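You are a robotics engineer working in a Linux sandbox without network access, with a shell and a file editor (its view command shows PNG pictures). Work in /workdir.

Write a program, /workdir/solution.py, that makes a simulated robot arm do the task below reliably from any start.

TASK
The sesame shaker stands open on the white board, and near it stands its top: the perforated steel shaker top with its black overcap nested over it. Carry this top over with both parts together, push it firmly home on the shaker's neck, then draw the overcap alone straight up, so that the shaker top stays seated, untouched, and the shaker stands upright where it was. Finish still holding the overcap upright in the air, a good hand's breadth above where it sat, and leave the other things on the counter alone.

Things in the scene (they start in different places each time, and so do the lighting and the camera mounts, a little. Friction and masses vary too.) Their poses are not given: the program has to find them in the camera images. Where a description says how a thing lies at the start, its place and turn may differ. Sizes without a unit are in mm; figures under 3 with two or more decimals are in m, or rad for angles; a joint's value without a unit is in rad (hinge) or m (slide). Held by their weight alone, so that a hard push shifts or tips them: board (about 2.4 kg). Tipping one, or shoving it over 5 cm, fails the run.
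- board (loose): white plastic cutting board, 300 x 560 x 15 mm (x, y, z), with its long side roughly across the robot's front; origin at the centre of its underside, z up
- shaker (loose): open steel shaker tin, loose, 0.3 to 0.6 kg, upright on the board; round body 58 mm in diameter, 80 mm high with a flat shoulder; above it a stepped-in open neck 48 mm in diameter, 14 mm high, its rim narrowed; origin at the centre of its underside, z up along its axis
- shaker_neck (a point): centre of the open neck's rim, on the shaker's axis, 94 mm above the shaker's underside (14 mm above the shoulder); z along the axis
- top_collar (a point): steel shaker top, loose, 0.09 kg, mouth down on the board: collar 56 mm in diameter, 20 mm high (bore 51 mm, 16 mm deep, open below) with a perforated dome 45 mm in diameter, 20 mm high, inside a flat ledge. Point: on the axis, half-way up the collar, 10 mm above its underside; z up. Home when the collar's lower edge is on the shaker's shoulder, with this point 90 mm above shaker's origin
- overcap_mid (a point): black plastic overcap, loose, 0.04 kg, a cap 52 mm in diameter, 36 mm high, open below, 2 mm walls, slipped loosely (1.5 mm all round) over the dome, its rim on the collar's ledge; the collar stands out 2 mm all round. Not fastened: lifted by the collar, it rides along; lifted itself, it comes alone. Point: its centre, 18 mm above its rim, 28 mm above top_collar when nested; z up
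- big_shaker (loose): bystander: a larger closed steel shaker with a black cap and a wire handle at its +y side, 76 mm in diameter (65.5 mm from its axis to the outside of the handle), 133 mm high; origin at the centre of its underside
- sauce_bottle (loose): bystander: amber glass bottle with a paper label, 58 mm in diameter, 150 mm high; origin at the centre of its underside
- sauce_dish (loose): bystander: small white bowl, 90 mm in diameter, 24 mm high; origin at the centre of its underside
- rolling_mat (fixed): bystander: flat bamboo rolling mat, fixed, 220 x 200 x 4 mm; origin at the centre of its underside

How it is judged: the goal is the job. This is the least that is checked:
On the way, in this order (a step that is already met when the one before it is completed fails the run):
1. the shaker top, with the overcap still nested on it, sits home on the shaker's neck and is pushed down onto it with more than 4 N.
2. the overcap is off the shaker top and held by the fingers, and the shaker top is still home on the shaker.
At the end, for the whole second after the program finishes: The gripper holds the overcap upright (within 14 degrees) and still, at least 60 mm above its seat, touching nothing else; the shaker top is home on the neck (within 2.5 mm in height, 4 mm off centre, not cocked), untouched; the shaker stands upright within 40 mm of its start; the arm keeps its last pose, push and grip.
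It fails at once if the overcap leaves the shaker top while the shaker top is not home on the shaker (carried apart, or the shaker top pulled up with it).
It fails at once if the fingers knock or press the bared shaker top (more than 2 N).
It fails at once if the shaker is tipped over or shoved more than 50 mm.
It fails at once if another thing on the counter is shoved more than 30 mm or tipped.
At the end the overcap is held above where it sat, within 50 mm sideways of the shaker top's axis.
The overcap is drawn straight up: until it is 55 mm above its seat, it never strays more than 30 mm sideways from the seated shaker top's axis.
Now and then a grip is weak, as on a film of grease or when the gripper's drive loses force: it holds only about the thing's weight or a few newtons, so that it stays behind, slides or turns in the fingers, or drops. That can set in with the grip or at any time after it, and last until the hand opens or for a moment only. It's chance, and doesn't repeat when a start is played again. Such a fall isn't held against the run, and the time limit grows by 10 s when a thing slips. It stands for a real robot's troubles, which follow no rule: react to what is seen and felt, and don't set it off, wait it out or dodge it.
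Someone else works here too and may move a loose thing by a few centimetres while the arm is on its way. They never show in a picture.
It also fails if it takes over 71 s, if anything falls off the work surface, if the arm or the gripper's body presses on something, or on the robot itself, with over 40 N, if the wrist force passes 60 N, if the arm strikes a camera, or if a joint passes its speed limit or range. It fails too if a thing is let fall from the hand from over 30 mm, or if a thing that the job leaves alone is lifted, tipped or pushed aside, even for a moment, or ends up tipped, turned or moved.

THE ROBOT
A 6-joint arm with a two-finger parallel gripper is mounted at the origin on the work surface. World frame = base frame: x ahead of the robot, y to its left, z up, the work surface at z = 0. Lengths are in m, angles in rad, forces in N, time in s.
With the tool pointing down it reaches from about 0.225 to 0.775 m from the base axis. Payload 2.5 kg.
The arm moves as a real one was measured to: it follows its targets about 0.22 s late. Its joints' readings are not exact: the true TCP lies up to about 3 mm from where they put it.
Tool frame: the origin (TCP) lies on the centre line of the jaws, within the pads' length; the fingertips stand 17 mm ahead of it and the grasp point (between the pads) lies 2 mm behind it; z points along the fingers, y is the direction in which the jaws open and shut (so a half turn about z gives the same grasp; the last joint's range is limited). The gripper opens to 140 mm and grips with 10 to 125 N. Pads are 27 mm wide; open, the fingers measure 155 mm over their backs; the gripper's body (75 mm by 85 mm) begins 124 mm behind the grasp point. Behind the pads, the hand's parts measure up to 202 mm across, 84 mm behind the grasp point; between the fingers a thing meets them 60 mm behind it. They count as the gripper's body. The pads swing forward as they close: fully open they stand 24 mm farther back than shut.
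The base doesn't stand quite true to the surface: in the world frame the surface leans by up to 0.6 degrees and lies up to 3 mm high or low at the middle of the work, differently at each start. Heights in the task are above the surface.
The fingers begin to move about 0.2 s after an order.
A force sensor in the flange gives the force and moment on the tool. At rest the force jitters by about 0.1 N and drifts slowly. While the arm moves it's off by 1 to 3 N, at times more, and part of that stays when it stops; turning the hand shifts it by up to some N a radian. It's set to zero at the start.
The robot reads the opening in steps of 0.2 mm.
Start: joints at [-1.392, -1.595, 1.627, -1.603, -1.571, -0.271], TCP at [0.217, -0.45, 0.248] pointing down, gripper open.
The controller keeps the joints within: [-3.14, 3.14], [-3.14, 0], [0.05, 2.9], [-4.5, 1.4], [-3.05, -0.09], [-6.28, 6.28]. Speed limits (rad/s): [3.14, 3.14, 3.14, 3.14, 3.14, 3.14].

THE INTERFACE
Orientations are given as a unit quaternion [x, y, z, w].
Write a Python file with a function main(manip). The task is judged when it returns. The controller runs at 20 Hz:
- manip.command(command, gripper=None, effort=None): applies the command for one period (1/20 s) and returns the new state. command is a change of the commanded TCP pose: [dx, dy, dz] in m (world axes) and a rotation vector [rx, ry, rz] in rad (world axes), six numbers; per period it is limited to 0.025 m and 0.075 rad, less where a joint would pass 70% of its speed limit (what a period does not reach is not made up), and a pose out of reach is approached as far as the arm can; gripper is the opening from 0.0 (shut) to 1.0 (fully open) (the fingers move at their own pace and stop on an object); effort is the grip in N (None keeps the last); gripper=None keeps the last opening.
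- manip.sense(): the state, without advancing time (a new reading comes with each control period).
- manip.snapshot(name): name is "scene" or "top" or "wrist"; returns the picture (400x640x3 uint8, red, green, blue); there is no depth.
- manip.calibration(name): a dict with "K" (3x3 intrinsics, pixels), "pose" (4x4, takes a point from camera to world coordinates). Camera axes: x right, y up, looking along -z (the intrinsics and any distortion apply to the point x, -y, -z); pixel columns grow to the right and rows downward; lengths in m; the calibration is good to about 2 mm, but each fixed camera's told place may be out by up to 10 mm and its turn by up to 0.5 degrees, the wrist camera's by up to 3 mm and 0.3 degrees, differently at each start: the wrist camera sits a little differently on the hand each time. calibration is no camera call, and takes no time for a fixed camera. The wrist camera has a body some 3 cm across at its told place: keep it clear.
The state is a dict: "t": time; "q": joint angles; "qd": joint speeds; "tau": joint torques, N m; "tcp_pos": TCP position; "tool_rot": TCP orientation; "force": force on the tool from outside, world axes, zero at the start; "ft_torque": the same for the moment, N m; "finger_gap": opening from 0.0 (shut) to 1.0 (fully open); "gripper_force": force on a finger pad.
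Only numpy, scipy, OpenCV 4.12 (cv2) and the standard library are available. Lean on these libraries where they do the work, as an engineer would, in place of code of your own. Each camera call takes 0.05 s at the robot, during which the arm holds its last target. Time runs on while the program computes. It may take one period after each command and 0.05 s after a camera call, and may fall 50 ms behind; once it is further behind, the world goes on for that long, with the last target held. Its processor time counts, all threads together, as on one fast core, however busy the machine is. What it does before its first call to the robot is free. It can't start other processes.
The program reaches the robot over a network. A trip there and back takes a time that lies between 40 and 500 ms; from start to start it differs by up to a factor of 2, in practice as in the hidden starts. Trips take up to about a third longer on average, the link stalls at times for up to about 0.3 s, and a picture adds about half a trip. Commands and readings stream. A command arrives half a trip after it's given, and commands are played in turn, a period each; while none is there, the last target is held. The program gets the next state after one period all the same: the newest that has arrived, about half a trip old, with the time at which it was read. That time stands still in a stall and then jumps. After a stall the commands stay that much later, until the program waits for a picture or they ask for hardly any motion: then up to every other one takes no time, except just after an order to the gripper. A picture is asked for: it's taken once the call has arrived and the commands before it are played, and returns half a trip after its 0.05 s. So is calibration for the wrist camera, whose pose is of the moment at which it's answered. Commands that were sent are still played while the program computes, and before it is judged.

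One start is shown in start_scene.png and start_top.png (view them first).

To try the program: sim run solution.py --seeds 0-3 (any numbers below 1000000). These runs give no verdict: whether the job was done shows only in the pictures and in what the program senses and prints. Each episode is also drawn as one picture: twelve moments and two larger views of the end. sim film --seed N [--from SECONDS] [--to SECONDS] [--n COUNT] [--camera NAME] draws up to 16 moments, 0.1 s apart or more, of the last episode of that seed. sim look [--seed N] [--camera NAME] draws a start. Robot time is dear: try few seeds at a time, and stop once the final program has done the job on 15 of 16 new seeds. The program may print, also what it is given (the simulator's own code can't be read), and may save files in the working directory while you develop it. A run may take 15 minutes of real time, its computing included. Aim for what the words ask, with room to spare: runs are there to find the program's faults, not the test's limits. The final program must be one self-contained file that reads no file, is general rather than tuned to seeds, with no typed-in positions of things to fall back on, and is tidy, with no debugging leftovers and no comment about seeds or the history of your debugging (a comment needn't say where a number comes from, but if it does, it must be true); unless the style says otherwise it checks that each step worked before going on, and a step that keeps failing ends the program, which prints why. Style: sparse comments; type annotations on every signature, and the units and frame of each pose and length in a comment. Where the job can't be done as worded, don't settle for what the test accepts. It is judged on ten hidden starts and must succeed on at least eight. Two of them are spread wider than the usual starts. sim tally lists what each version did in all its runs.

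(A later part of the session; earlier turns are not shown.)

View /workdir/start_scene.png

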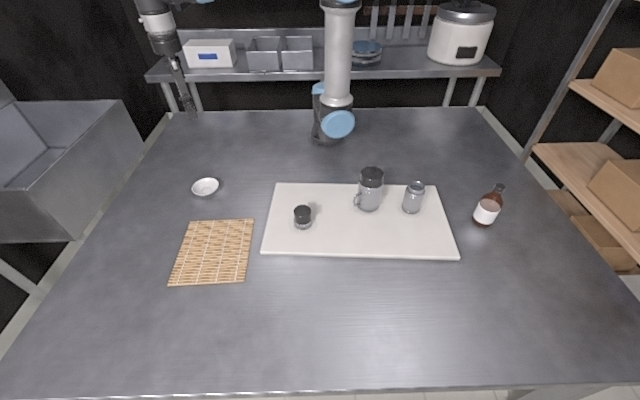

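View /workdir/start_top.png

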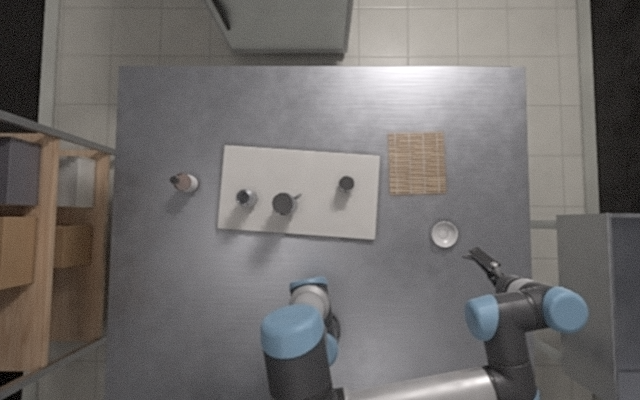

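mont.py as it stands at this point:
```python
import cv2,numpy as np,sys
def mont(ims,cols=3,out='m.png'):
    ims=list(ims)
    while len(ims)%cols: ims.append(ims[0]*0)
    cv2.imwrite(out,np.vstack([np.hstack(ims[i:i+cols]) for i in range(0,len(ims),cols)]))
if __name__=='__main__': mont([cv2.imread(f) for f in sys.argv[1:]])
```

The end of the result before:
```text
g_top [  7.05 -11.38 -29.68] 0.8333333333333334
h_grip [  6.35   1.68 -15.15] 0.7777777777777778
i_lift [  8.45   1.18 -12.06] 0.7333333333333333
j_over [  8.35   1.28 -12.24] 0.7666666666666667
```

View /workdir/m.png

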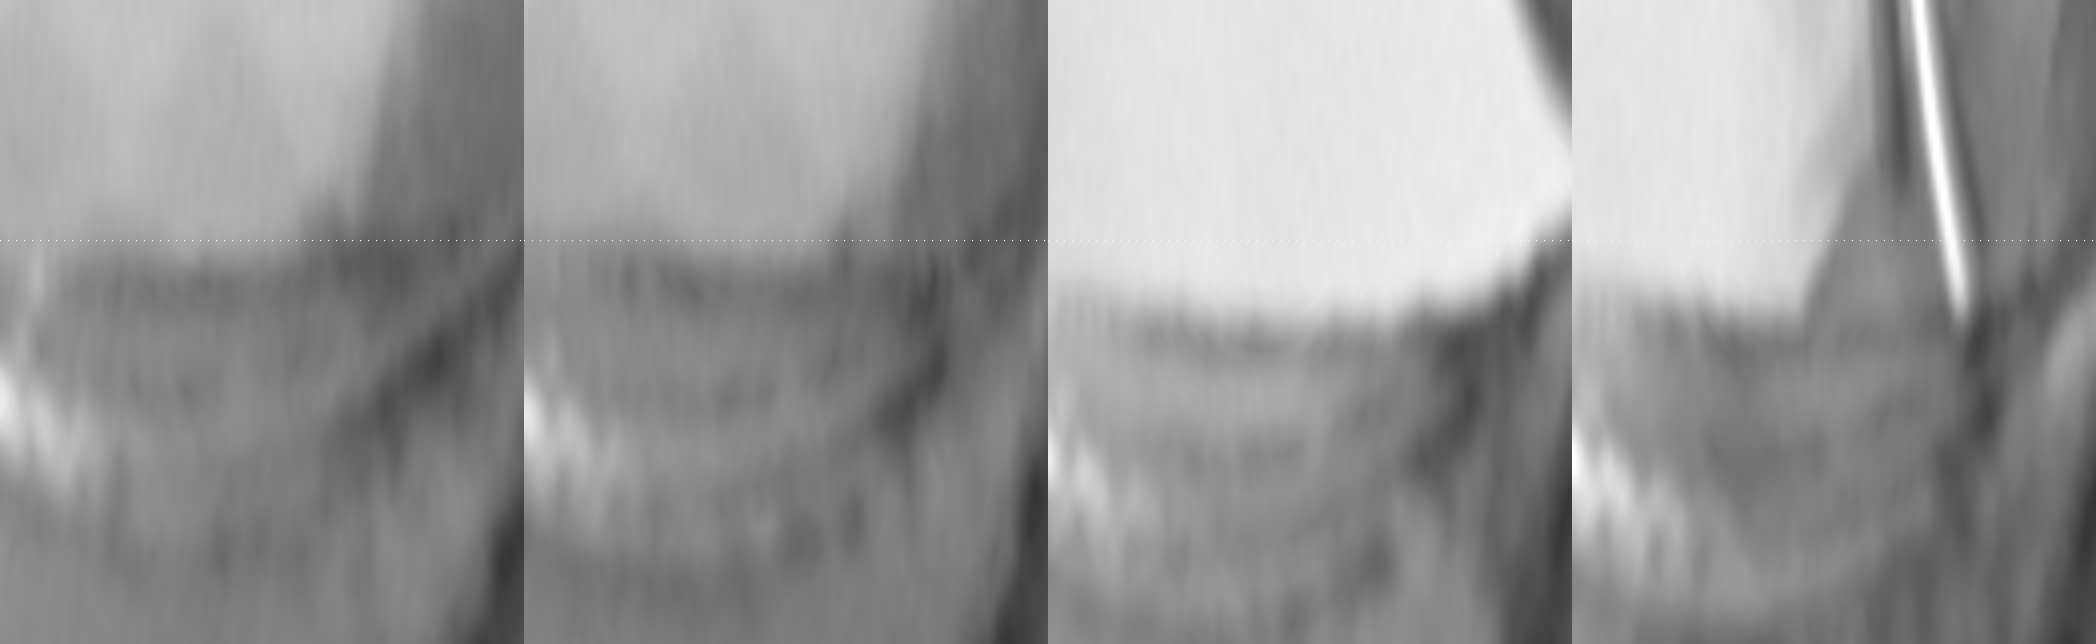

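```bash
cd /workdir; cat > solution.py <<'E'
"""Seat the shaker top on the open shaker, then draw its overcap off.

Lengths are in m, angles in rad, forces in N, times in s. Positions are in the world frame unless
noted. A thing's "foot" is the centre of its underside. The tool always points down; its "yaw" is
the heading of its x axis, the side that carries the wrist camera.
"""
from __future__ import annotations

from dataclasses import dataclass
from typing import Any, Callable, NamedTuple, Optional

import cv2
import numpy as np
from scipy.optimize import least_squares
from scipy.spatial.transform import Rotation

Array = np.ndarray


class Ring(NamedTuple):
    """A level circular edge of a thing as it shows in a picture, darker inside than outside."""
    radius: float  # m
    height: float  # m above the thing's foot


# Things, m.
BOARD_SIZE = np.array([0.300, 0.560])
BOARD_HEIGHT = 0.015
SHOULDER_HEIGHT = 0.080
NECK_HEIGHT = 0.014
COLLAR_HEIGHT = 0.020
TOP_HEIGHT = 0.056
SHAKER_RADIUS = 0.029
BIG_SHAKER_REACH = 0.055
CAP_EDGE = Ring(0.0256, 0.0545)
COLLAR_EDGE = Ring(0.0276, 0.0)
SHOULDER = Ring(0.0282, 0.079)
MOUTH = Ring(0.0217, 0.093)
BIG_CAP = Ring(0.038, 0.131)
SMALL_THING = Ring(0.027, 0.070)

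# Parts of a ring, rad from the side that faces the camera.
WHOLE = np.radians(np.arange(0, 360, 4))
FAR_SIDE = np.radians(np.arange(100, 261, 3))
NEAR_SIDE = np.radians(np.arange(-55, 56, 2))

# Hand, m.
FULL_OPENING = 0.140
OPEN_GAP = 0.084
RELEASE_GAP = 0.068
COLLAR_GAP = 0.053  # wider than the overcap, so that a lost collar can't leave the overcap pinched
CAP_GAP = 0.049
HAND_HALF_SIZE = np.array([0.022, 0.095])  # tool x, y
GRIP_FORCE = 20.0  # N
PUSH_FORCE = 10.0  # N

# Heights of the TCP, m.
COLLAR_GRIP = 0.020  # above the top's foot
CAP_GRIP = 0.043  # above the top's foot
HOVER = 0.085  # above the top's foot
TRAVEL = 0.172  # above the board
DRAW = 0.110  # above the grip on the overcap

PERIOD = 0.05  # s
UP = np.array([0.0, 0.0, 1.0])


class Setback(Exception):
    """A step did not work."""


def turn(yaw: float) -> Array:
    return Rotation.from_euler("z", yaw).as_matrix()


def at_height(point: Array, z: float) -> Array:
    return np.array([point[0], point[1], z])


def apart(a: Array, b: Array) -> Array:
    """Level distance, m."""
    return np.linalg.norm((a - b)[..., :2], axis=-1)


# ---------------------------------------------------------------- seeing

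class View:
    """A picture with its camera; pose takes camera to world coordinates, m."""

    def __init__(self, image: Array, K: Array, pose: Array) -> None:
        self.grey = cv2.cvtColor(image, cv2.COLOR_RGB2GRAY).astype(np.float32)
        self.eye = pose[:3, 3]
        self.to_pixel = K @ np.diag([1.0, -1.0, -1.0]) @ pose[:3, :3].T

    def sample(self, points: Array) -> Array:
        rays = (points - self.eye) @ self.to_pixel.T
        pixels = (rays[..., :2] / rays[..., 2:]).astype(np.float32)
        return cv2.remap(self.grey, pixels, None, cv2.INTER_LINEAR, borderMode=cv2.BORDER_REPLICATE)

    def slide_to(self, points: Array, z: float) -> Array:
        """Where the lines of sight through the points reach height z."""
        rays = points - self.eye
        return self.eye + rays * ((z - self.eye[2]) / rays[..., 2:])


class Arc(NamedTuple):
    view: View
    ring: Ring
    angles: Array


@dataclass
class Board:
    centre: Array  # of its upper face
    yaw: float

    def inset(self, points: Array) -> Array:
        """How far the points lie inside the board's outline, m."""
        local = np.abs((points - self.centre) @ turn(self.yaw))
        return np.minimum(BOARD_SIZE[0] / 2 - local[..., 0], BOARD_SIZE[1] / 2 - local[..., 1])


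def grid(centre: Array, half: float, step: float) -> Array:
    ticks = np.arange(-round(half / step), round(half / step) + 1) * step
    x, y = np.meshgrid(ticks, ticks, indexing="ij")
    return centre + np.dstack([x, y, np.zeros_like(x)])


def peak(points: Array, score: Array) -> Array:
    return points[np.unravel_index(np.argmax(score), score.shape)]


def ring_score(view: View, feet: Array, ring: Ring) -> Array:
    """For a grid of feet, how well the picture's edges agree with the ring: 1 at best."""
    step = feet[1, 0, 0] - feet[0, 0, 0]
    shade = cv2.GaussianBlur(np.log(view.sample(feet + ring.height * UP) + 10), (0, 0), 1.0)
    slope = np.gradient(shade)
    strength = np.hypot(*slope) + 0.03
    offsets = grid(np.zeros(3), ring.radius + 3 * step, step)
    distance = np.linalg.norm(offsets, axis=2)
    weight = np.exp(-0.5 * ((distance - ring.radius) / step) ** 2)
    weight /= weight.sum() * np.maximum(distance, step)
    return sum(cv2.filter2D(slope[i] / strength, -1, (weight * offsets[..., i]).astype(np.float32),
                            borderType=cv2.BORDER_CONSTANT) for i in (0, 1))


def search(view: View, rings: list[Ring], near: Array, radius: float) -> tuple[Array, float]:
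    """The likeliest foot within radius of near, and its score."""
    feet = grid(near, radius + 0.042, 0.0015)
    score = np.mean([ring_score(view, feet, ring) for ring in rings], axis=0) * (apart(feet, near) < radius)
    return peak(feet, score), float(score.max())


def trace(arc: Arc, foot: Array, reach: float) -> Array:
    """Edge points within reach of where the arc should run."""
    facing = arc.view.eye - foot
    angles = arc.angles + np.arctan2(facing[1], facing[0])
    spokes = np.column_stack([np.cos(angles), np.sin(angles), np.zeros_like(angles)])
    radii = arc.ring.radius + np.arange(-reach, reach, 0.0001)
    points = foot + arc.ring.height * UP + spokes[:, None] * radii[None, :, None]
    rise = np.gradient(cv2.GaussianBlur(arc.view.sample(points), (13, 1), 3), axis=1)
    best = rise.argmax(axis=1)
    found = (best > 2) & (best < len(radii) - 3) & (rise.max(axis=1) > 0.3)
    return points[np.arange(len(best)), best][found]


def fit(arcs: list[Arc], foot: Array, with_height: bool) -> tuple[Array, Array]:
    """Refine a foot. Also returns the share of each arc that was seen where the fit puts it."""
    free = np.eye(3)[:3 if with_height else 2]
    for reach in (0.003, 0.002, 0.002):
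        edges = [trace(arc, foot, reach) for arc in arcs]

        def misses(centre: Array) -> list[Array]:
            return [apart(arc.view.slide_to(points, centre[2] + arc.ring.height), centre) - arc.ring.radius
                    for arc, points in zip(arcs, edges)]

        if sum(map(len, edges)) < 10:
            return foot, np.zeros(len(arcs))
        shift_mm = least_squares(lambda mm: 1000 * np.concatenate(misses(foot + mm @ free / 1000)),
                                 np.zeros(len(free)), loss="cauchy", f_scale=0.25, max_nfev=20).x
        foot = foot + shift_mm @ free / 1000
    return foot, np.array([np.sum(np.abs(miss) < 0.0006) / len(arc.angles) for arc, miss in zip(arcs, misses(foot))])


def find_board(view: View) -> Board:
    step = 0.007
    centres = grid(at_height(view.eye, BOARD_HEIGHT), 0.75, step)
    shade = np.log(view.sample(centres) + 10)
    relief = np.tanh((shade - cv2.GaussianBlur(shade, (0, 0), 2.0)) / 0.04)
    offsets = grid(np.zeros(3), 0.34, step)
    board, best = None, 0.2
    for yaw in np.radians(np.arange(-50, 51, 2.5)):
        inset = Board(np.zeros(3), yaw).inset(offsets) / (1.5 * step)
        outline = inset * np.exp(-0.5 * inset ** 2)
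        score = cv2.filter2D(relief, -1, (outline / np.abs(outline).sum()).astype(np.float32))
        if score.max() > best:
            board, best = Board(peak(centres, score), yaw), score.max()
    if board is None:
        raise Setback("the board is not in sight")
    return board


def find_round_things(view: View, board: Board) -> list[Array]:
    """Rough feet of the big shaker, then of the two smaller things."""
    feet = grid(board.centre, 0.36, 0.003)
    free = board.inset(feet) > 0.01
    found = []
    for ring in (BIG_CAP, SMALL_THING, SMALL_THING):
        found.append(peak(feet, ring_score(view, feet, ring) * free))
        free &= apart(feet, found[-1]) > 0.055
    return found


def find_shaker(view: View, near: Array, radius: float) -> Optional[Array]:
    guess, _ = search(view, [SHOULDER, MOUTH], near, radius)
    foot, seen = fit([Arc(view, SHOULDER, WHOLE), Arc(view, MOUTH, WHOLE)], guess, True)
    print("  shaker", (foot * 1000).round(1), seen.round(2), round(_, 2))
    return foot if seen[0] > 0.55 and seen[1] > 0.3 and abs(foot[2] - near[2]) < 0.015 else None


def find_top(view: View, near: Array, radius: float) -> Optional[Array]:
    guess, _ = search(view, [CAP_EDGE], near, radius)
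    foot, seen = fit([Arc(view, CAP_EDGE, WHOLE)], guess, True)
    print("  top", (foot * 1000).round(1), seen.round(2), round(_, 2))
    return foot if seen[0] > 0.55 and abs(foot[2] - near[2]) < 0.015 else None


# ---------------------------------------------------------------- moving

class Arm:
    def __init__(self, manip: Any) -> None:
        self.manip = manip
        self.state = manip.sense()
        self.target = self.position.copy()
        self.yaw = float(np.arctan2(self.pose[1, 0], self.pose[0, 0]))
        camera = manip.calibration("wrist")
        self.K = np.asarray(camera["K"])
        self.camera = np.linalg.inv(self.pose) @ camera["pose"]  # camera to tool frame
        self.watch: Optional[Callable[[], None]] = None

    @property
    def position(self) -> Array:
        return np.asarray(self.state["tcp_pos"])

    @property
    def pose(self) -> Array:
        """Tool to world frame."""
        pose = np.eye(4)
        pose[:3, :3] = Rotation.from_quat(self.state["tool_rot"]).as_matrix()
        pose[:3, 3] = self.position
        return pose

    @property
    def gap(self) -> float:
        return self.state["finger_gap"] * FULL_OPENING

    def step(self, shift: Array = np.zeros(3), spin: float = 0.0, gap: Optional[float] = None) -> None:
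        opening = None if gap is None else gap / FULL_OPENING
        self.state = self.manip.command(np.r_[shift, 0.0, 0.0, spin], gripper=opening,
                                        effort=None if gap is None else GRIP_FORCE)
        self.target = self.target + shift
        self.yaw += spin
        if self.watch:
            self.watch()

    def wait(self, seconds: float, until: Callable[[], bool] = lambda: False) -> bool:
        for _ in range(round(seconds / PERIOD)):
            if until():
                return True
            self.step()
        return until()

    def move(self, goal: Array, yaw: Optional[float] = None, speed: float = 0.4) -> None:
        """A straight, smooth move; speed is the peak, m/s."""
        shift, spin = goal - self.target, 0.0 if yaw is None else yaw - self.yaw
        distance = np.linalg.norm(shift)
        seconds = np.pi / 2 * max(distance / speed, abs(spin) / 1.4, (distance / 0.35 + abs(spin)) / 2.0,
                                  np.sqrt(distance))
        phases = np.linspace(0, np.pi, int(seconds / PERIOD) + 2)
        for share in np.diff(-0.5 * np.cos(phases)):
            self.step(shift * share, spin * share)

    def settle(self) -> None:
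        self.wait(1.5, lambda: np.linalg.norm(self.target - self.position) < 0.0003)

    def look(self) -> View:
        """A wrist picture taken at rest."""
        for _ in range(4):
            self.wait(0.35)
            image = self.manip.snapshot("wrist")
            self.state = self.manip.sense()
            if np.abs(self.state["qd"]).max() < 0.01:
                break
        return View(image, self.K, self.pose @ self.camera)

    def camera_over(self, point: Array, yaw: float) -> Array:
        """Where the TCP must be for the wrist camera to stand straight above the point."""
        return point - turn(yaw) @ (self.camera[:3, 3] * [1, -1, 0])

    def open(self, gap: float) -> None:
        self.step(gap=gap)
        if not self.wait(3.0, lambda: abs(self.gap - gap) < 0.004):
            raise Setback("the fingers don't open")

    def close(self, gap: float) -> None:
        """Close slowly, so that the loose overcap isn't jolted off centre."""
        for order in np.linspace(gap + 0.012, gap, 10):
            self.step(gap=order)
        self.wait(2.5, lambda: self.gap < gap + 0.005 and self.state["gripper_force"] > 0.5 * GRIP_FORCE)
        self.wait(0.15)

    def feel_down(self, z: float, lead: float, force: float, rest: float) -> bool:
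        """Sink towards height z until the upward force is force above rest; True if it is.

        The target never leads the reading by more than lead, m, which bounds the overshoot
        however late the readings come.
        """
        for _ in range(round(10 / PERIOD)):
            if self.state["force"][2] - rest > force:
                return True
            if self.position[2] < z + 0.3 * lead:
                break
            wanted = max(z, self.position[2] - lead, self.target[2] - lead / 5)
            self.step(min(wanted - self.target[2], 0.0) * UP)
        return False


# ---------------------------------------------------------------- the job

class Job:
    def __init__(self, manip: Any) -> None:
        self.arm = Arm(manip)
        camera = manip.calibration("top")
        overhead = View(manip.snapshot("top"), np.asarray(camera["K"]), np.asarray(camera["pose"]))
        self.board = find_board(overhead)
        self.big, self.top, self.shaker = find_round_things(overhead, self.board)
        print(self.big, self.top, self.shaker)
        self.floor = BOARD_HEIGHT

    def best_yaw(self, foot: Array, other: Optional[Array]) -> float:
        arm = self.arm
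        yaws = arm.yaw + np.radians(np.arange(-180, 180, 5))
        corners = np.array([[1, 1, 0], [1, -1, 0], [-1, 1, 0], [-1, -1, 0]]) * np.r_[HAND_HALF_SIZE, 0]
        neighbours = [(self.big, BIG_SHAKER_REACH)] + ([] if other is None else [(other, SHAKER_RADIUS)])

        def merit(yaw: float) -> float:
            axes = turn(yaw)
            room = [np.linalg.norm(np.maximum(np.abs((centre - foot) @ axes)[:2] - HAND_HALF_SIZE, 0)) - radius
                    for centre, radius in neighbours]
            room.append(self.board.inset(foot + corners @ axes.T).min() + 0.05)
            in_reach = 0.26 < apart(arm.camera_over(foot, yaw), np.zeros(3)) < 0.74 and abs(yaw) < 3.6
            return min(*room, 0.06) - 0.008 * abs(yaw - arm.yaw) + in_reach

        return float(max(yaws, key=merit))

    def look_down_on(self, foot: Array, yaw: float) -> View:
        arm = self.arm
        arm.move(at_height(arm.camera_over(foot, yaw), self.floor + TRAVEL), yaw)
        view = arm.look()
        big, score = search(view, [BIG_CAP], at_height(self.big, self.floor), 0.06)
        print(f"{arm.state['t']:.1f} look; big", (big * 1000).round(), round(score, 2), "yaw", round(yaw, 2))
        if score > 0.5:
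            self.big = big
        return view

    def identify(self) -> None:
        view = self.look_down_on(self.shaker, self.best_yaw(self.top, self.shaker))
        shaker = find_shaker(view, self.shaker, 0.055)
        if shaker is None:
            self.top, self.shaker = self.shaker, self.top
            view = self.look_down_on(self.shaker, self.best_yaw(self.top, self.shaker))
            shaker = find_shaker(view, self.shaker, 0.055)
        if shaker is None:
            raise Setback("the open shaker is not in sight")
        self.shaker = shaker

    def run(self) -> None:
        arm = self.arm
        arm.step(gap=OPEN_GAP)
        self.identify()
        above = self.look_down_on(self.top, self.best_yaw(self.top, self.shaker))
        top = find_top(above, self.top, 0.055)
        arm.move(at_height(top, arm.target[2]), self.best_yaw(top, self.shaker))
        arm.move(top + HOVER * UP)
        beside = arm.look()
        print(find_top(beside, top, 0.05))
        top, seen = fit([Arc(above, CAP_EDGE, WHOLE), Arc(beside, CAP_EDGE, FAR_SIDE)], top, True)
        print("two views", top * 1000, seen)
        self.floor = top[2]
        arm.move(top + COLLAR_GRIP * UP, speed=0.12)
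        arm.settle()
        arm.close(COLLAR_GAP)
        view = arm.look()
        print("grip", arm.state["t"], arm.gap, arm.state["gripper_force"], arm.state["force"])
        print([((fit([a], top, False)[0] - arm.position) @ turn(arm.yaw) * 1000).round(2) for a in (Arc(view, CAP_EDGE, FAR_SIDE), Arc(view, COLLAR_EDGE, NEAR_SIDE))])
        held, seen = fit([Arc(view, CAP_EDGE, FAR_SIDE), Arc(view, COLLAR_EDGE, NEAR_SIDE)], top, False)
        offset = (held - arm.position) @ turn(arm.yaw)
        print(offset * 1000, seen)
        arm.move(top + TRAVEL * UP, speed=0.2)
        view = self.look_down_on(self.shaker, self.best_yaw(self.shaker, None))
        shaker = find_shaker(view, self.shaker, 0.055)
        held = arm.position + turn(arm.yaw) @ offset
        print([((fit([a], held, False)[0] - arm.position) @ turn(arm.yaw) * 1000).round(2) for a in (Arc(view, CAP_EDGE, FAR_SIDE), Arc(view, COLLAR_EDGE, NEAR_SIDE))])
        seat = shaker + SHOULDER_HEIGHT * UP - turn(arm.yaw) @ offset
        arm.move(at_height(seat, arm.target[2]))
        arm.move(seat + (NECK_HEIGHT + 0.006) * UP, speed=0.15)
        arm.look()
        rest = arm.state["force"][2]
        print("seat", seat * 1000, arm.state["t"])
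        print(arm.feel_down(seat[2] + 0.003, 0.003, 5.0, rest), arm.state["t"])
        print(arm.feel_down(seat[2] - 0.008, 0.001, PUSH_FORCE, rest), arm.state["t"])
        arm.look()
        print("push", arm.state["force"][2] - rest, (arm.position - seat) * 1000)
        arm.open(RELEASE_GAP)
        arm.move(arm.target + (CAP_GRIP - COLLAR_GRIP) * UP)
        arm.look()
        arm.close(CAP_GAP)
        arm.look()
        print("grip", arm.state["t"], arm.gap, arm.state["gripper_force"], arm.state["force"])
        arm.move(arm.target + DRAW * UP, speed=0.1)
        arm.look()
        print("end", arm.state["t"], arm.gap, arm.state["gripper_force"], arm.state["force"])


def main(manip: Any) -> None:
    cv2.setNumThreads(1)
    Job(manip).run()
E
cat > wrap.txt <<'E'


_main = main
class _Log:
    def __init__(s, m):
        import os, glob
        s.m = m; s.n = 0
        while True:
            try:
                s.f = open(f'/workdir/logs/{s.n:03d}.pkl', 'xb'); break
            except FileExistsError: s.n += 1
        print('log', s.n)
    def put(s, *x):
        import pickle
        pickle.dump(x, s.f); s.f.flush()
    def sense(s): return s.m.sense()
    def command(s, c, gripper=None, effort=None):
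        r = s.m.command(c, gripper=gripper, effort=effort); s.put('cmd', np.array(c), gripper, r); return r
    def snapshot(s, n):
        im = s.m.snapshot(n); s.put('pic', n, im, s.m.sense()); return im
    def calibration(s, n):
        c = s.m.calibration(n); s.put('cal', n, c, s.m.sense()); return c
def main(m):
    np.set_printoptions(precision=4, suppress=True)
    _main(_Log(m))
E
mkdir -p logs; cat > lg.py <<'E'
import pickle,numpy as np,cv2,sys
from scipy.spatial.transform import Rotation as R
from mont import mont
def load(n):
    f=open(f'logs/{n:03d}.pkl','rb');o=[]
    while True:
        try:o.append(pickle.load(f))
        except Exception:return o
def T(s):
    t=np.eye(4);t[:3,:3]=R.from_quat(s['tool_rot']).as_matrix();t[:3,3]=s['tcp_pos'];return t
def views(n):
    from solution import View
    L=load(n);c=[e for e in L if e[0]=='cal' and e[1]=='wrist'][0];HE=np.linalg.inv(T(c[3]))@c[2]['pose']
    return [(View(e[2],c[2]['K'],T(e[3])@HE),e[3],e[2]) for e in L if e[0]=='pic' and e[1]=='wrist']
if __name__=='__main__':
    n=int(sys.argv[1]);L=load(n)
    if len(sys.argv)>2:
        a,b=map(float,sys.argv[2:4]);k=int(sys.argv[4]) if len(sys.argv)>4 else 1
        p=L[0][3]['tcp_pos'].copy()
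        for i,e in enumerate(L):
            s=e[3]
            if e[0]=='cmd':p+=e[1][:3]
            if a<=s['t']<=b and (i%k==0 or e[0]!='cmd'):print(e[0],f"{s['t']:.2f} cz {p[2]*1000:.2f}",(s['tcp_pos']*1000).round(2),s['force'].round(1),f"gap {s['finger_gap']*140:.1f} gf {s['gripper_force']:.1f}",round(e[2]*140,1) if e[0]=='cmd' and e[2] else '')
    else:
        mont([cv2.putText(e[2][...,::-1].copy(),f"{e[3]['t']:.1f}",(5,20),0,.7,(0,255,255),2) for e in L if e[0]=='pic'])
E
cat solution.py wrap.txt > dev.py; sim run dev.py --seeds 1; python3 lg.py 0
```

View /workdir/m.png

```text
seed 1: ran (27.65 s, 0.26 s of it while the program computed)
  peaks (forces smoothed over 0.04 s; joint_speed as a share of its limit): {'wrist_N': 10.0, 'joint_speed': 0.37}
  printed:
    log 0
    [ 0.467  -0.1206  0.015 ] [0.494  0.1254 0.015 ] [ 0.578  -0.1806  0.015 ]
    3.0 look; big [ 485. -140.   15.] 0.48 yaw -1.12
      shaker [ 588.7 -194.1   15.1] [0.98 0.73] 0.6
    5.2 look; big [518. -89.  15.] 0.09 yaw -1.12
      top [510.3 116.   13.9] [0.9] 0.76
      top [509.6 116.1  14.3] [0.83] 0.78
    [0.5096 0.1161 0.0143]
    two views [510.0314 115.953   14.703 ] [0.8667 0.9815]
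    grip 9.8333 0.05487 20.166261671038228 [-0.3354  0.0477  2.8475]
    [array([ -0.22,   1.02, -20.15]), array([  0.37,   0.81, -20.15])]
    [ -0.0347   1.0015 -20.1456] [0.9815 0.6429]
    13.0 look; big [ 479. -133.   15.] 0.4 yaw -0.77
      shaker [ 587.9 -194.3   15.6] [1.  0.6] 0.56
    [array([ -0.15,   0.89, -20.15]), array([ -0.41,   2.57, -20.15])]
    seat [ 587.2411 -195.0232  115.7884] 14.975
    False 16.875
    True 20.675
    push 11.294690115534816 [ 0.3907 -0.3091 -5.6594]
    grip 24.0833 0.051305 19.920867338078097 [2.02   2.2192 1.3703]
    end 26.325 0.051305 19.934155773371458 [ 2.028   1.9057 -0.9447]
seed 1 drawn, picture: /workdir/pics/film_3_1.png
1 run
```

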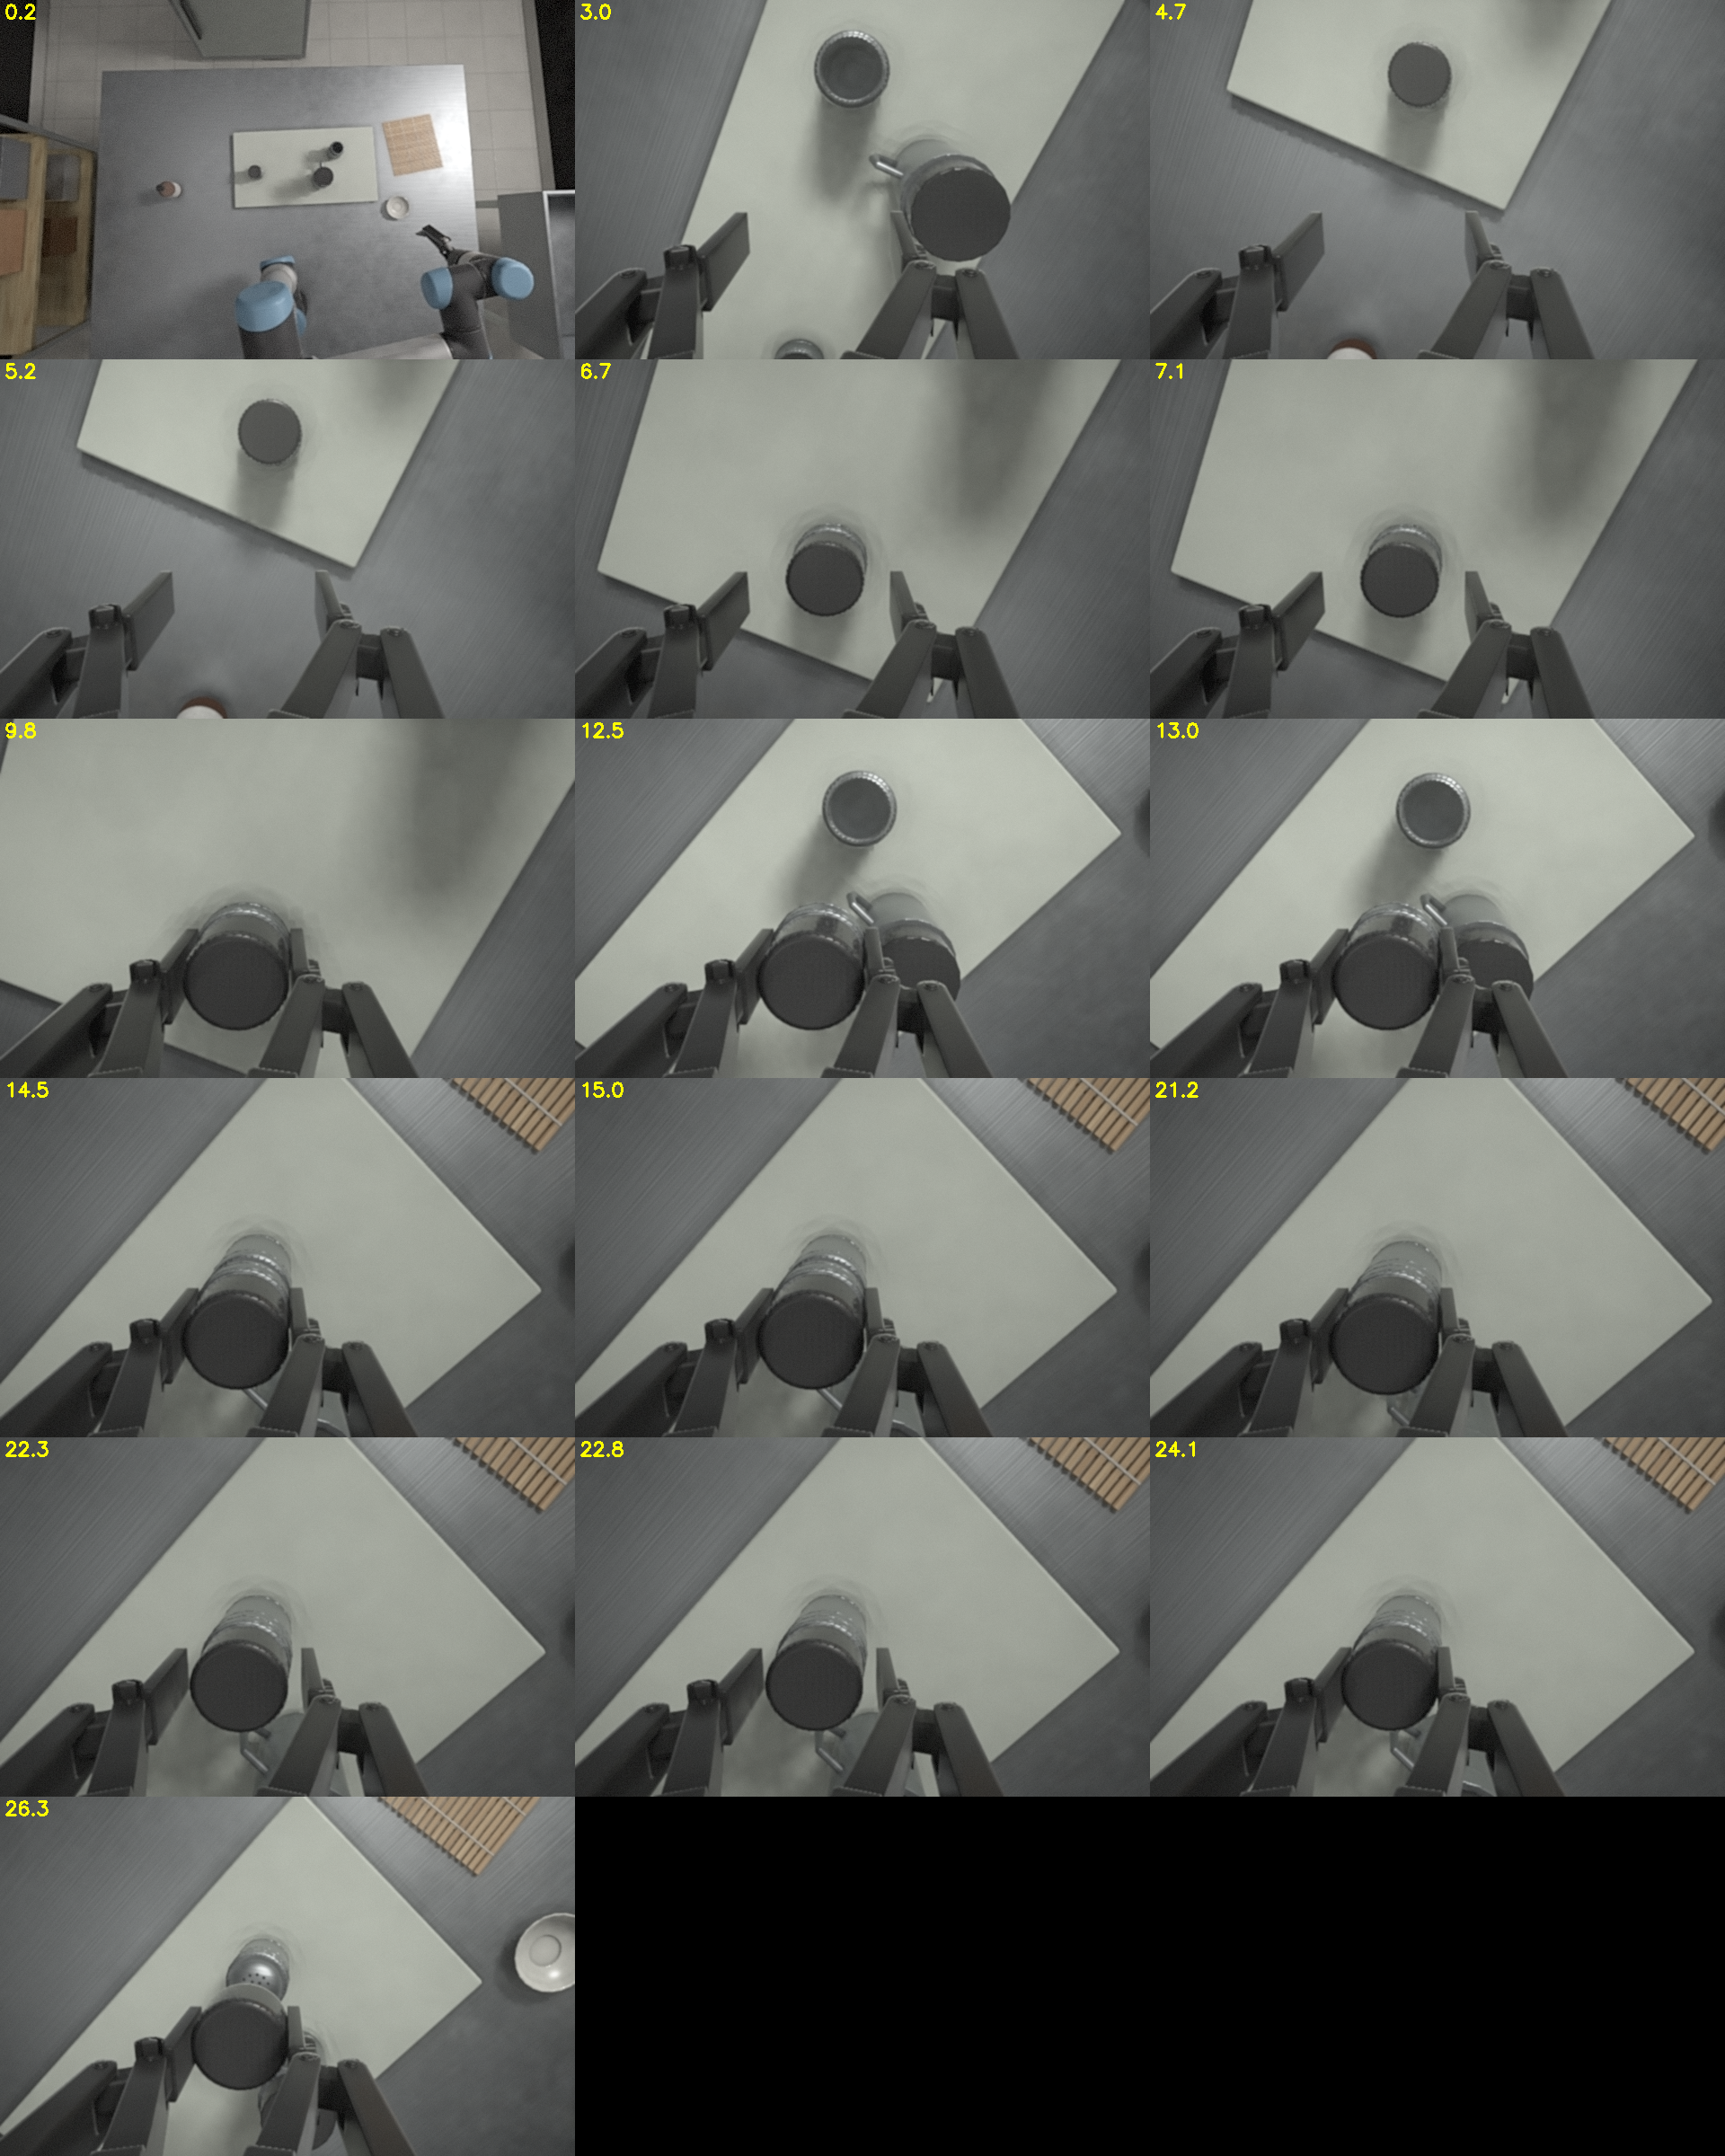

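```bash
cd /workdir; python3 lg.py 0 7 10.5 2; echo; python3 lg.py 0 14 26.5 2
```

```text
pic 7.14 cz 98.87 [510.31 115.98  98.87] [0.6 0.4 0.5] gap 84.0 gf 0.0 
cmd 7.24 cz 96.70 [510.32 115.98  98.87] [0.7 0.6 0.3] gap 84.0 gf 0.0 
cmd 7.34 cz 90.49 [510.34 115.98  98.71] [0.4 0.7 0.7] gap 84.0 gf 0.0 
cmd 7.44 cz 81.08 [510.4  115.98  97.19] [-0.3  0.5  0.8] gap 84.0 gf 0.0 
cmd 7.54 cz 69.74 [510.4  115.98  92.99] [-0.3  0.4  0.8] gap 84.0 gf 0.0 
cmd 7.64 cz 58.01 [510.45 115.97  85.9 ] [ 0.3 -0.2  0.9] gap 84.0 gf 0.0 
cmd 7.74 cz 47.45 [510.46 115.97  76.58] [ 0.2 -0.4  1.7] gap 84.0 gf 0.0 
cmd 7.84 cz 39.51 [510.41 115.96  65.99] [-0.3  1.2  0.5] gap 84.0 gf 0.0 
cmd 7.94 cz 35.25 [510.31 115.96  55.55] [ 0.8 -0.1  1. ] gap 84.0 gf 0.0 
cmd 8.04 cz 34.70 [510.18 115.95  46.66] [-0.4  0.2  0. ] gap 84.0 gf 0.0 
cmd 8.14 cz 34.70 [510.05 115.95  40.51] [0.5 0.7 0.4] gap 84.0 gf 0.0 
cmd 8.24 cz 34.70 [510.   115.95  37.22] [-0.2  0.7 -0.1] gap 84.0 gf 0.0 
cmd 8.34 cz 34.70 [510.   115.95  35.75] [ 0.4 -0.2  0.3] gap 84.0 gf 0.0 
cmd 8.44 cz 34.70 [510.02 115.95  35.14] [-0.2  0.3  0.2] gap 84.0 gf 0.0 
cmd 8.54 cz 34.70 [510.02 115.95  34.88] [-0.2  0.3  0.3] gap 84.0 gf 0.0 65.0
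cmd 8.64 cz 34.70 [510.03 115.95  34.78] [-0.2  0.2  0.5] gap 84.0 gf 0.0 62.3
cmd 8.74 cz 34.70 [510.03 115.95  34.73] [-0.1  0.2  0.5] gap 84.0 gf 0.0 59.7
cmd 8.84 cz 34.70 [510.02 115.95  34.71] [-0.1  0.3  0.5] gap 64.9 gf 0.0 57.0
cmd 8.94 cz 34.70 [510.03 115.95  34.7 ] [-0.3  0.1  0.7] gap 61.1 gf 0.0 54.3
cmd 9.04 cz 34.70 [510.02 115.94  34.7 ] [-0.6 -0.   0.7] gap 58.4 gf 0.2 
cmd 9.14 cz 34.70 [510.05 115.93  34.77] [-0.7  0.2  3.5] gap 56.0 gf 6.7 
cmd 9.24 cz 34.70 [510.14 115.93  34.92] [-1.4  0.2  4.8] gap 55.0 gf 19.6 
cmd 9.34 cz 34.70 [510.14 115.94  34.93] [-1.3  0.   4.8] gap 55.0 gf 19.6 
cmd 9.44 cz 34.70 [510.14 115.93  34.87] [-0.6 -0.   2.8] gap 54.9 gf 20.2 
cmd 9.54 cz 34.70 [510.14 115.94  34.85] [-0.3  0.1  2.7] gap 54.9 gf 20.2 
cmd 9.64 cz 34.70 [510.14 115.94  34.85] [-0.3 -0.1  2.8] gap 54.9 gf 20.2 
pic 9.83 cz 34.70 [510.13 115.94  34.85] [-0.3  0.   2.8] gap 54.9 gf 20.2 
cmd 9.93 cz 37.29 [510.14 115.94  34.85] [-0.2  0.3  2.9] gap 54.9 gf 20.2 
cmd 10.03 cz 44.89 [510.01 115.94  34.96] [ 0.1  0.1 -0.9] gap 54.9 gf 20.1 
cmd 10.13 cz 56.96 [509.82 115.95  36.63] [ 0.4 -0.  -1.3] gap 54.9 gf 20.1 
cmd 10.23 cz 72.70 [509.81 115.96  41.7 ] [ 0.1  0.1 -1.7] gap 54.9 gf 20.1 
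cmd 10.33 cz 91.03 [509.91 115.95  50.69] [ 0.5 -0.  -2.4] gap 54.9 gf 20.1 
cmd 10.43 cz 110.70 [510.08 115.95  63.43] [ 0.3  0.5 -1.2] gap 54.9 gf 20.1 

cmd 14.01 cz 135.79 [ 587.11 -194.62  159.63] [ 2.2  1.3 -1.1] gap 54.9 gf 20.1 
cmd 14.11 cz 135.79 [ 587.16 -194.85  148.77] [ 2.   1.4 -1.3] gap 54.9 gf 20.1 
cmd 14.21 cz 135.79 [ 587.1  -194.89  141.63] [ 2.   2.  -1.2] gap 54.9 gf 20.1 
cmd 14.31 cz 135.79 [ 587.15 -194.95  138.24] [ 1.5  1.9 -1.2] gap 54.9 gf 20.1 
pic 14.49 cz 135.79 [ 587.16 -194.96  136.16] [ 1.3  1.9 -1. ] gap 54.9 gf 20.1 
cmd 14.59 cz 135.79 [ 587.16 -194.97  135.86] [ 1.5  2.1 -1.2] gap 54.9 gf 20.1 
cmd 14.69 cz 135.79 [ 587.17 -194.98  135.73] [ 1.5  1.9 -1.4] gap 54.9 gf 20.1 
cmd 14.79 cz 135.79 [ 587.16 -194.98  135.68] [ 1.5  1.9 -1.1] gap 54.9 gf 20.1 
pic 14.97 cz 135.79 [ 587.17 -194.98  135.65] [ 1.6  2.  -1. ] gap 54.9 gf 20.1 
cmd 15.07 cz 134.59 [ 587.17 -194.98  135.66] [ 1.5  2.3 -1.2] gap 54.9 gf 20.1 
cmd 15.18 cz 133.39 [ 587.19 -194.99  135.48] [ 1.5  2.  -1. ] gap 54.9 gf 20.1 
cmd 15.28 cz 132.21 [ 587.18 -194.98  134.85] [ 1.2  2.4 -1.5] gap 54.9 gf 20.1 
cmd 15.38 cz 131.42 [ 587.18 -194.98  133.93] [ 1.8  1.6 -1.2] gap 54.9 gf 20.1 
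cmd 15.47 cz 130.42 [ 587.17 -194.98  132.92] [ 1.7  1.5 -1. ] gap 54.9 gf 20.1 
cmd 15.57 cz 129.43 [ 587.17 -194.99  131.96] [ 1.5  1.7 -1.2] gap 54.9 gf 20.1 
cmd 15.68 cz 128.49 [ 587.17 -194.98  131.  ] [ 1.4  1.7 -1.1] gap 54.9 gf 20.1 
cmd 15.78 cz 127.51 [ 587.17 -194.98  130.02] [ 1.5  2.1 -1.6] gap 54.9 gf 20.1 
cmd 15.88 cz 126.55 [ 587.17 -194.98  129.06] [ 1.1  1.8 -1.2] gap 54.9 gf 20.1 
cmd 15.97 cz 125.58 [ 587.17 -194.98  128.1 ] [ 1.1  1.8 -1.1] gap 54.9 gf 20.1 
cmd 16.07 cz 124.61 [ 587.17 -194.98  127.12] [ 1.1  1.5 -1. ] gap 54.9 gf 20.1 
cmd 16.18 cz 123.64 [ 587.17 -194.98  126.15] [ 1.1  1.7 -0.8] gap 54.9 gf 20.1 
cmd 16.27 cz 122.68 [ 587.17 -194.98  125.19] [ 1.4  2.1 -0.9] gap 54.9 gf 20.1 
cmd 16.38 cz 121.70 [ 587.17 -194.98  124.22] [ 1.4  1.5 -0.5] gap 54.9 gf 20.1 
cmd 16.48 cz 120.74 [ 587.17 -194.98  123.25] [ 1.3  1.7 -1.1] gap 54.9 gf 20.1 
cmd 16.57 cz 119.77 [ 587.17 -194.98  122.28] [ 1.7  2.  -0.9] gap 54.9 gf 20.1 
cmd 16.68 cz 118.80 [ 587.17 -194.98  121.32] [ 1.1  1.9 -0.7] gap 54.9 gf 20.1 
cmd 16.77 cz 118.79 [ 587.17 -194.98  120.35] [ 1.6  1.6 -0.9] gap 54.9 gf 20.1 
cmd 16.88 cz 118.79 [ 587.16 -194.97  119.49] [ 1.4  1.9 -1. ] gap 54.9 gf 20.1 
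cmd 16.98 cz 118.39 [ 587.16 -194.98  119.02] [ 1.4  1.7 -1.1] gap 54.9 gf 20.1 
cmd 17.07 cz 117.99 [ 587.17 -194.98  118.76] [ 1.4  1.6 -1.1] gap 54.9 gf 20.1 
cmd 17.18 cz 117.62 [ 587.17 -194.98  118.46] [ 1.5  2.1 -0.9] gap 54.9 gf 20.1 
cmd 17.27 cz 117.29 [ 587.17 -194.98  118.11] [ 1.2  2.1 -0.4] gap 54.9 gf 20.1 
cmd 17.38 cz 116.93 [ 587.17 -194.98  117.75] [ 1.5  1.9 -1.2] gap 54.9 gf 20.1 
cmd 17.48 cz 116.59 [ 587.17 -194.98  117.41] [ 1.6  2.2 -0.8] gap 54.9 gf 20.1 
cmd 17.57 cz 116.23 [ 587.17 -194.97  117.05] [ 1.4  2.  -1. ] gap 54.9 gf 20.1 
cmd 17.68 cz 115.88 [ 587.17 -194.98  116.71] [ 1.3  1.9 -1. ] gap 54.9 gf 20.1 
cmd 17.77 cz 115.53 [ 587.16 -194.97  116.35] [ 1.5  2.3 -0.9] gap 54.9 gf 20.1 
cmd 17.88 cz 115.18 [ 587.17 -194.98  116.  ] [ 1.6  2.1 -0.8] gap 54.9 gf 20.1 
cmd 17.98 cz 114.82 [ 587.16 -194.98  115.64] [ 1.4  2.2 -0.8] gap 54.9 gf 20.1 
cmd 18.07 cz 114.47 [ 587.17 -194.98  115.3 ] [ 1.5  2.4 -0.5] gap 54.9 gf 20.1 
cmd 18.18 cz 114.13 [ 587.16 -194.97  114.95] [ 1.6  1.8 -0.7] gap 54.9 gf 20.1 
cmd 18.27 cz 113.82 [ 587.23 -195.02  114.75] [1.5 2.1 1.9] gap 54.9 gf 20.4 
cmd 18.38 cz 113.66 [ 587.29 -195.06  114.55] [1.1 1.9 3.2] gap 54.9 gf 20.5 
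cmd 18.48 cz 113.42 [ 587.33 -195.09  114.3 ] [1.1 1.7 3.2] gap 54.9 gf 20.7 
cmd 18.57 cz 113.19 [ 587.35 -195.11  114.07] [1.3 1.9 2.8] gap 54.9 gf 20.9 
cmd 18.68 cz 112.96 [ 587.36 -195.12  113.84] [1.4 1.5 2.7] gap 54.9 gf 21.0 
cmd 18.77 cz 112.73 [ 587.36 -195.13  113.62] [1.4 1.5 2.8] gap 54.9 gf 21.2 
cmd 18.88 cz 112.49 [ 587.36 -195.13  113.38] [1.4 1.4 2.9] gap 54.9 gf 21.3 
cmd 18.98 cz 112.27 [ 587.36 -195.14  113.16] [1.6 1.2 3. ] gap 54.9 gf 21.5 
cmd 19.07 cz 112.04 [ 587.36 -195.14  112.93] [1.7 1.  2.9] gap 54.9 gf 21.6 
cmd 19.18 cz 111.82 [ 587.36 -195.14  112.7 ] [1.5 1.1 3.2] gap 54.9 gf 21.8 
cmd 19.27 cz 111.59 [ 587.37 -195.13  112.47] [1.8 1.1 2.9] gap 54.9 gf 21.9 
cmd 19.38 cz 111.36 [ 587.37 -195.14  112.25] [1.8 1.1 2.9] gap 54.9 gf 22.0 
cmd 19.48 cz 111.14 [ 587.37 -195.14  112.02] [1.9 1.3 2.8] gap 54.9 gf 22.2 
cmd 19.57 cz 110.91 [ 587.37 -195.15  111.8 ] [1.9 1.2 2.9] gap 54.9 gf 22.3 
cmd 19.68 cz 110.69 [ 587.37 -195.14  111.57] [1.3 1.3 3.2] gap 54.9 gf 22.5 
cmd 19.77 cz 110.47 [ 587.37 -195.14  111.35] [1.6 1.  2.6] gap 54.9 gf 22.6 
cmd 19.88 cz 110.24 [ 587.37 -195.15  111.13] [1.7 1.1 2.9] gap 54.9 gf 22.8 
cmd 19.98 cz 110.01 [ 587.37 -195.15  110.91] [1.4 1.  2.9] gap 54.9 gf 22.9 
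cmd 20.07 cz 109.81 [ 587.37 -195.15  110.68] [1.2 0.9 2.8] gap 54.9 gf 23.0 
cmd 20.18 cz 109.58 [ 587.38 -195.15  110.47] [1.  1.6 3.9] gap 54.9 gf 23.7 
cmd 20.27 cz 109.42 [ 587.39 -195.18  110.37] [0.7 1.9 5.5] gap 54.9 gf 24.6 
cmd 20.38 cz 109.33 [ 587.45 -195.22  110.29] [0.5 1.6 6.8] gap 54.9 gf 25.5 
cmd 20.48 cz 109.26 [ 587.51 -195.25  110.24] [0.6 2.  7.6] gap 54.9 gf 26.1 
cmd 20.57 cz 109.21 [ 587.56 -195.28  110.19] [0.6 1.8 8.4] gap 54.9 gf 26.5 
cmd 20.68 cz 109.18 [ 587.59 -195.3   110.17] [0.7 1.7 9.3] gap 54.9 gf 26.8 
cmd 20.77 cz 109.18 [ 587.6  -195.31  110.15] [0.5 1.8 9.8] gap 54.9 gf 27.1 
cmd 20.88 cz 109.18 [ 587.63 -195.33  110.14] [0.5 1.6 9.8] gap 54.9 gf 27.2 
cmd 20.98 cz 109.18 [ 587.63 -195.33  110.13] [0.7 1.7 9.9] gap 54.9 gf 27.3 
pic 21.17 cz 109.18 [ 587.63 -195.33  110.13] [ 0.5  1.9 10.3] gap 54.9 gf 27.3 
cmd 21.27 cz 109.18 [ 587.63 -195.33  110.11] [1.  1.5 9.7] gap 55.0 gf 25.1 
cmd 21.37 cz 109.18 [ 587.63 -195.33  110.11] [0.9 1.8 9.7] gap 55.0 gf 25.0 
cmd 21.47 cz 109.18 [ 587.48 -195.15  109.76] [1.4 1.4 0.2] gap 62.9 gf 0.0 
cmd 21.57 cz 111.38 [ 587.24 -195.02  109.23] [1.6 1.6 0.4] gap 68.0 gf 0.0 
cmd 21.67 cz 124.24 [ 587.21 -195.    109.26] [1.5 1.7 0.4] gap 68.0 gf 0.0 
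cmd 21.77 cz 132.18 [ 587.1  -194.95  111.5 ] [ 2.2  1.8 -0.6] gap 68.0 gf 0.0 
cmd 21.87 cz 132.18 [ 587.21 -195.01  118.5 ] [1.3 1.2 0.1] gap 68.0 gf 0.0 
cmd 21.97 cz 132.18 [ 587.4  -195.12  125.53] [ 1.2  1.7 -0.5] gap 68.0 gf 0.0 
cmd 22.07 cz 132.18 [ 587.37 -195.1   129.3 ] [2.6 2.  0. ] gap 68.0 gf 0.0 
pic 22.26 cz 132.18 [ 587.27 -195.04  131.64] [ 2.1  2.  -0.2] gap 68.0 gf 0.0 
cmd 22.36 cz 132.18 [ 587.26 -195.03  131.96] [ 1.8  1.8 -0. ] gap 68.0 gf 0.0 
cmd 22.46 cz 132.18 [ 587.25 -195.03  132.1 ] [ 1.8  1.6 -0.2] gap 68.0 gf 0.0 
cmd 22.56 cz 132.18 [ 587.24 -195.02  132.14] [1.9 1.5 0.2] gap 68.0 gf 0.0 
pic 22.75 cz 132.18 [ 587.24 -195.02  132.17] [ 1.7  1.9 -0.1] gap 68.0 gf 0.0 
cmd 22.85 cz 132.18 [ 587.24 -195.02  132.18] [ 1.8  1.7 -0.3] gap 68.0 gf 0.0 59.7
cmd 22.95 cz 132.18 [ 587.24 -195.03  132.18] [1.8 2.  0. ] gap 68.0 gf 0.0 57.0
cmd 23.05 cz 132.18 [ 587.24 -195.02  132.19] [ 1.7  2.1 -0.3] gap 61.8 gf 0.0 54.3
cmd 23.15 cz 132.18 [ 587.24 -195.02  132.18] [1.4 1.9 0.1] gap 58.4 gf 0.0 51.7
cmd 23.25 cz 132.18 [ 587.24 -195.02  132.18] [1.7 1.8 0.1] gap 55.8 gf 0.0 49.0
cmd 23.35 cz 132.18 [ 587.24 -195.02  132.18] [1.7 1.9 0. ] gap 53.0 gf 0.0 
cmd 23.45 cz 132.18 [ 587.32 -195.07  132.36] [1.8 2.3 1. ] gap 51.3 gf 19.9 
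cmd 23.55 cz 132.18 [ 587.32 -195.07  132.34] [2.  2.2 1.7] gap 51.3 gf 19.9 
cmd 23.65 cz 132.18 [ 587.32 -195.07  132.35] [1.7 2.1 1.4] gap 51.3 gf 19.9 
cmd 23.75 cz 132.18 [ 587.32 -195.07  132.34] [1.9 2.3 1.4] gap 51.3 gf 19.9 
cmd 23.85 cz 132.18 [ 587.32 -195.07  132.34] [1.9 2.  1.5] gap 51.3 gf 19.9 
cmd 23.95 cz 132.18 [ 587.31 -195.07  132.34] [2.  2.5 1.5] gap 51.3 gf 19.9 
pic 24.08 cz 132.18 [ 587.32 -195.07  132.34] [2.  2.2 1.4] gap 51.3 gf 19.9 
cmd 24.13 cz 132.41 [ 587.31 -195.07  132.34] [2.  2.1 1.5] gap 51.3 gf 19.9 
cmd 24.23 cz 134.17 [ 587.32 -195.07  132.35] [1.9 2.1 1.3] gap 51.3 gf 19.9 
cmd 24.33 cz 137.63 [ 587.19 -194.99  132.47] [ 1.8  2.  -0.7] gap 51.3 gf 19.9 
cmd 24.43 cz 142.69 [ 587.18 -194.99  133.54] [ 1.4  2.  -1. ] gap 51.3 gf 19.9 
cmd 24.53 cz 149.18 [ 587.17 -194.99  136.  ] [ 1.9  2.1 -1.1] gap 51.3 gf 19.9 
cmd 24.63 cz 156.89 [ 587.19 -195.    139.93] [ 1.9  1.9 -1.3] gap 51.3 gf 19.9 
cmd 24.73 cz 165.57 [ 587.21 -195.01  145.3 ] [ 2.   2.1 -1. ] gap 51.3 gf 19.9 
cmd 24.83 cz 174.95 [ 587.24 -195.02  152.  ] [ 1.7  1.9 -1.3] gap 51.3 gf 19.9 
cmd 24.93 cz 184.72 [ 587.28 -195.05  159.81] [ 2.2  2.2 -1.2] gap 51.3 gf 19.9 
cmd 25.03 cz 194.57 [ 587.31 -195.06  168.49] [ 2.1  1.6 -1.1] gap 51.3 gf 19.9 
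cmd 25.13 cz 204.18 [ 587.34 -195.08  177.76] [ 2.1  2.3 -0.6] gap 51.3 gf 19.9 
cmd 25.23 cz 213.25 [ 587.37 -195.1   187.34] [ 1.5  1.8 -0.5] gap 51.3 gf 19.9 
cmd 25.33 cz 221.48 [ 587.38 -195.11  196.93] [ 1.6  2.  -0.9] gap 51.3 gf 19.9 
cmd 25.43 cz 228.60 [ 587.39 -195.11  206.19] [1.8 1.9 0.1] gap 51.3 gf 19.9 
cmd 25.53 cz 234.40 [ 587.38 -195.11  214.84] [ 2.   1.6 -1.3] gap 51.3 gf 19.9 
cmd 25.63 cz 238.68 [ 587.37 -195.1   222.59] [ 1.7  1.2 -0.6] gap 51.3 gf 19.9 
cmd 25.73 cz 241.30 [ 587.35 -195.09  229.21] [ 2.2  1.2 -0.4] gap 51.3 gf 19.9 
cmd 25.83 cz 242.18 [ 587.33 -195.07  234.47] [ 1.8  2.1 -0.1] gap 51.3 gf 19.9 
cmd 25.93 cz 242.18 [ 587.31 -195.06  238.22] [ 1.9  2.2 -0.3] gap 51.3 gf 19.9 
cmd 26.03 cz 242.18 [ 587.28 -195.05  240.38] [ 1.9  1.3 -0.3] gap 51.3 gf 19.9 
cmd 26.13 cz 242.18 [ 587.26 -195.03  241.39] [ 1.4  1.4 -1.2] gap 51.3 gf 19.9 
pic 26.32 cz 242.18 [ 587.24 -195.02  242.01] [ 2.   1.9 -0.9] gap 51.3 gf 19.9
```

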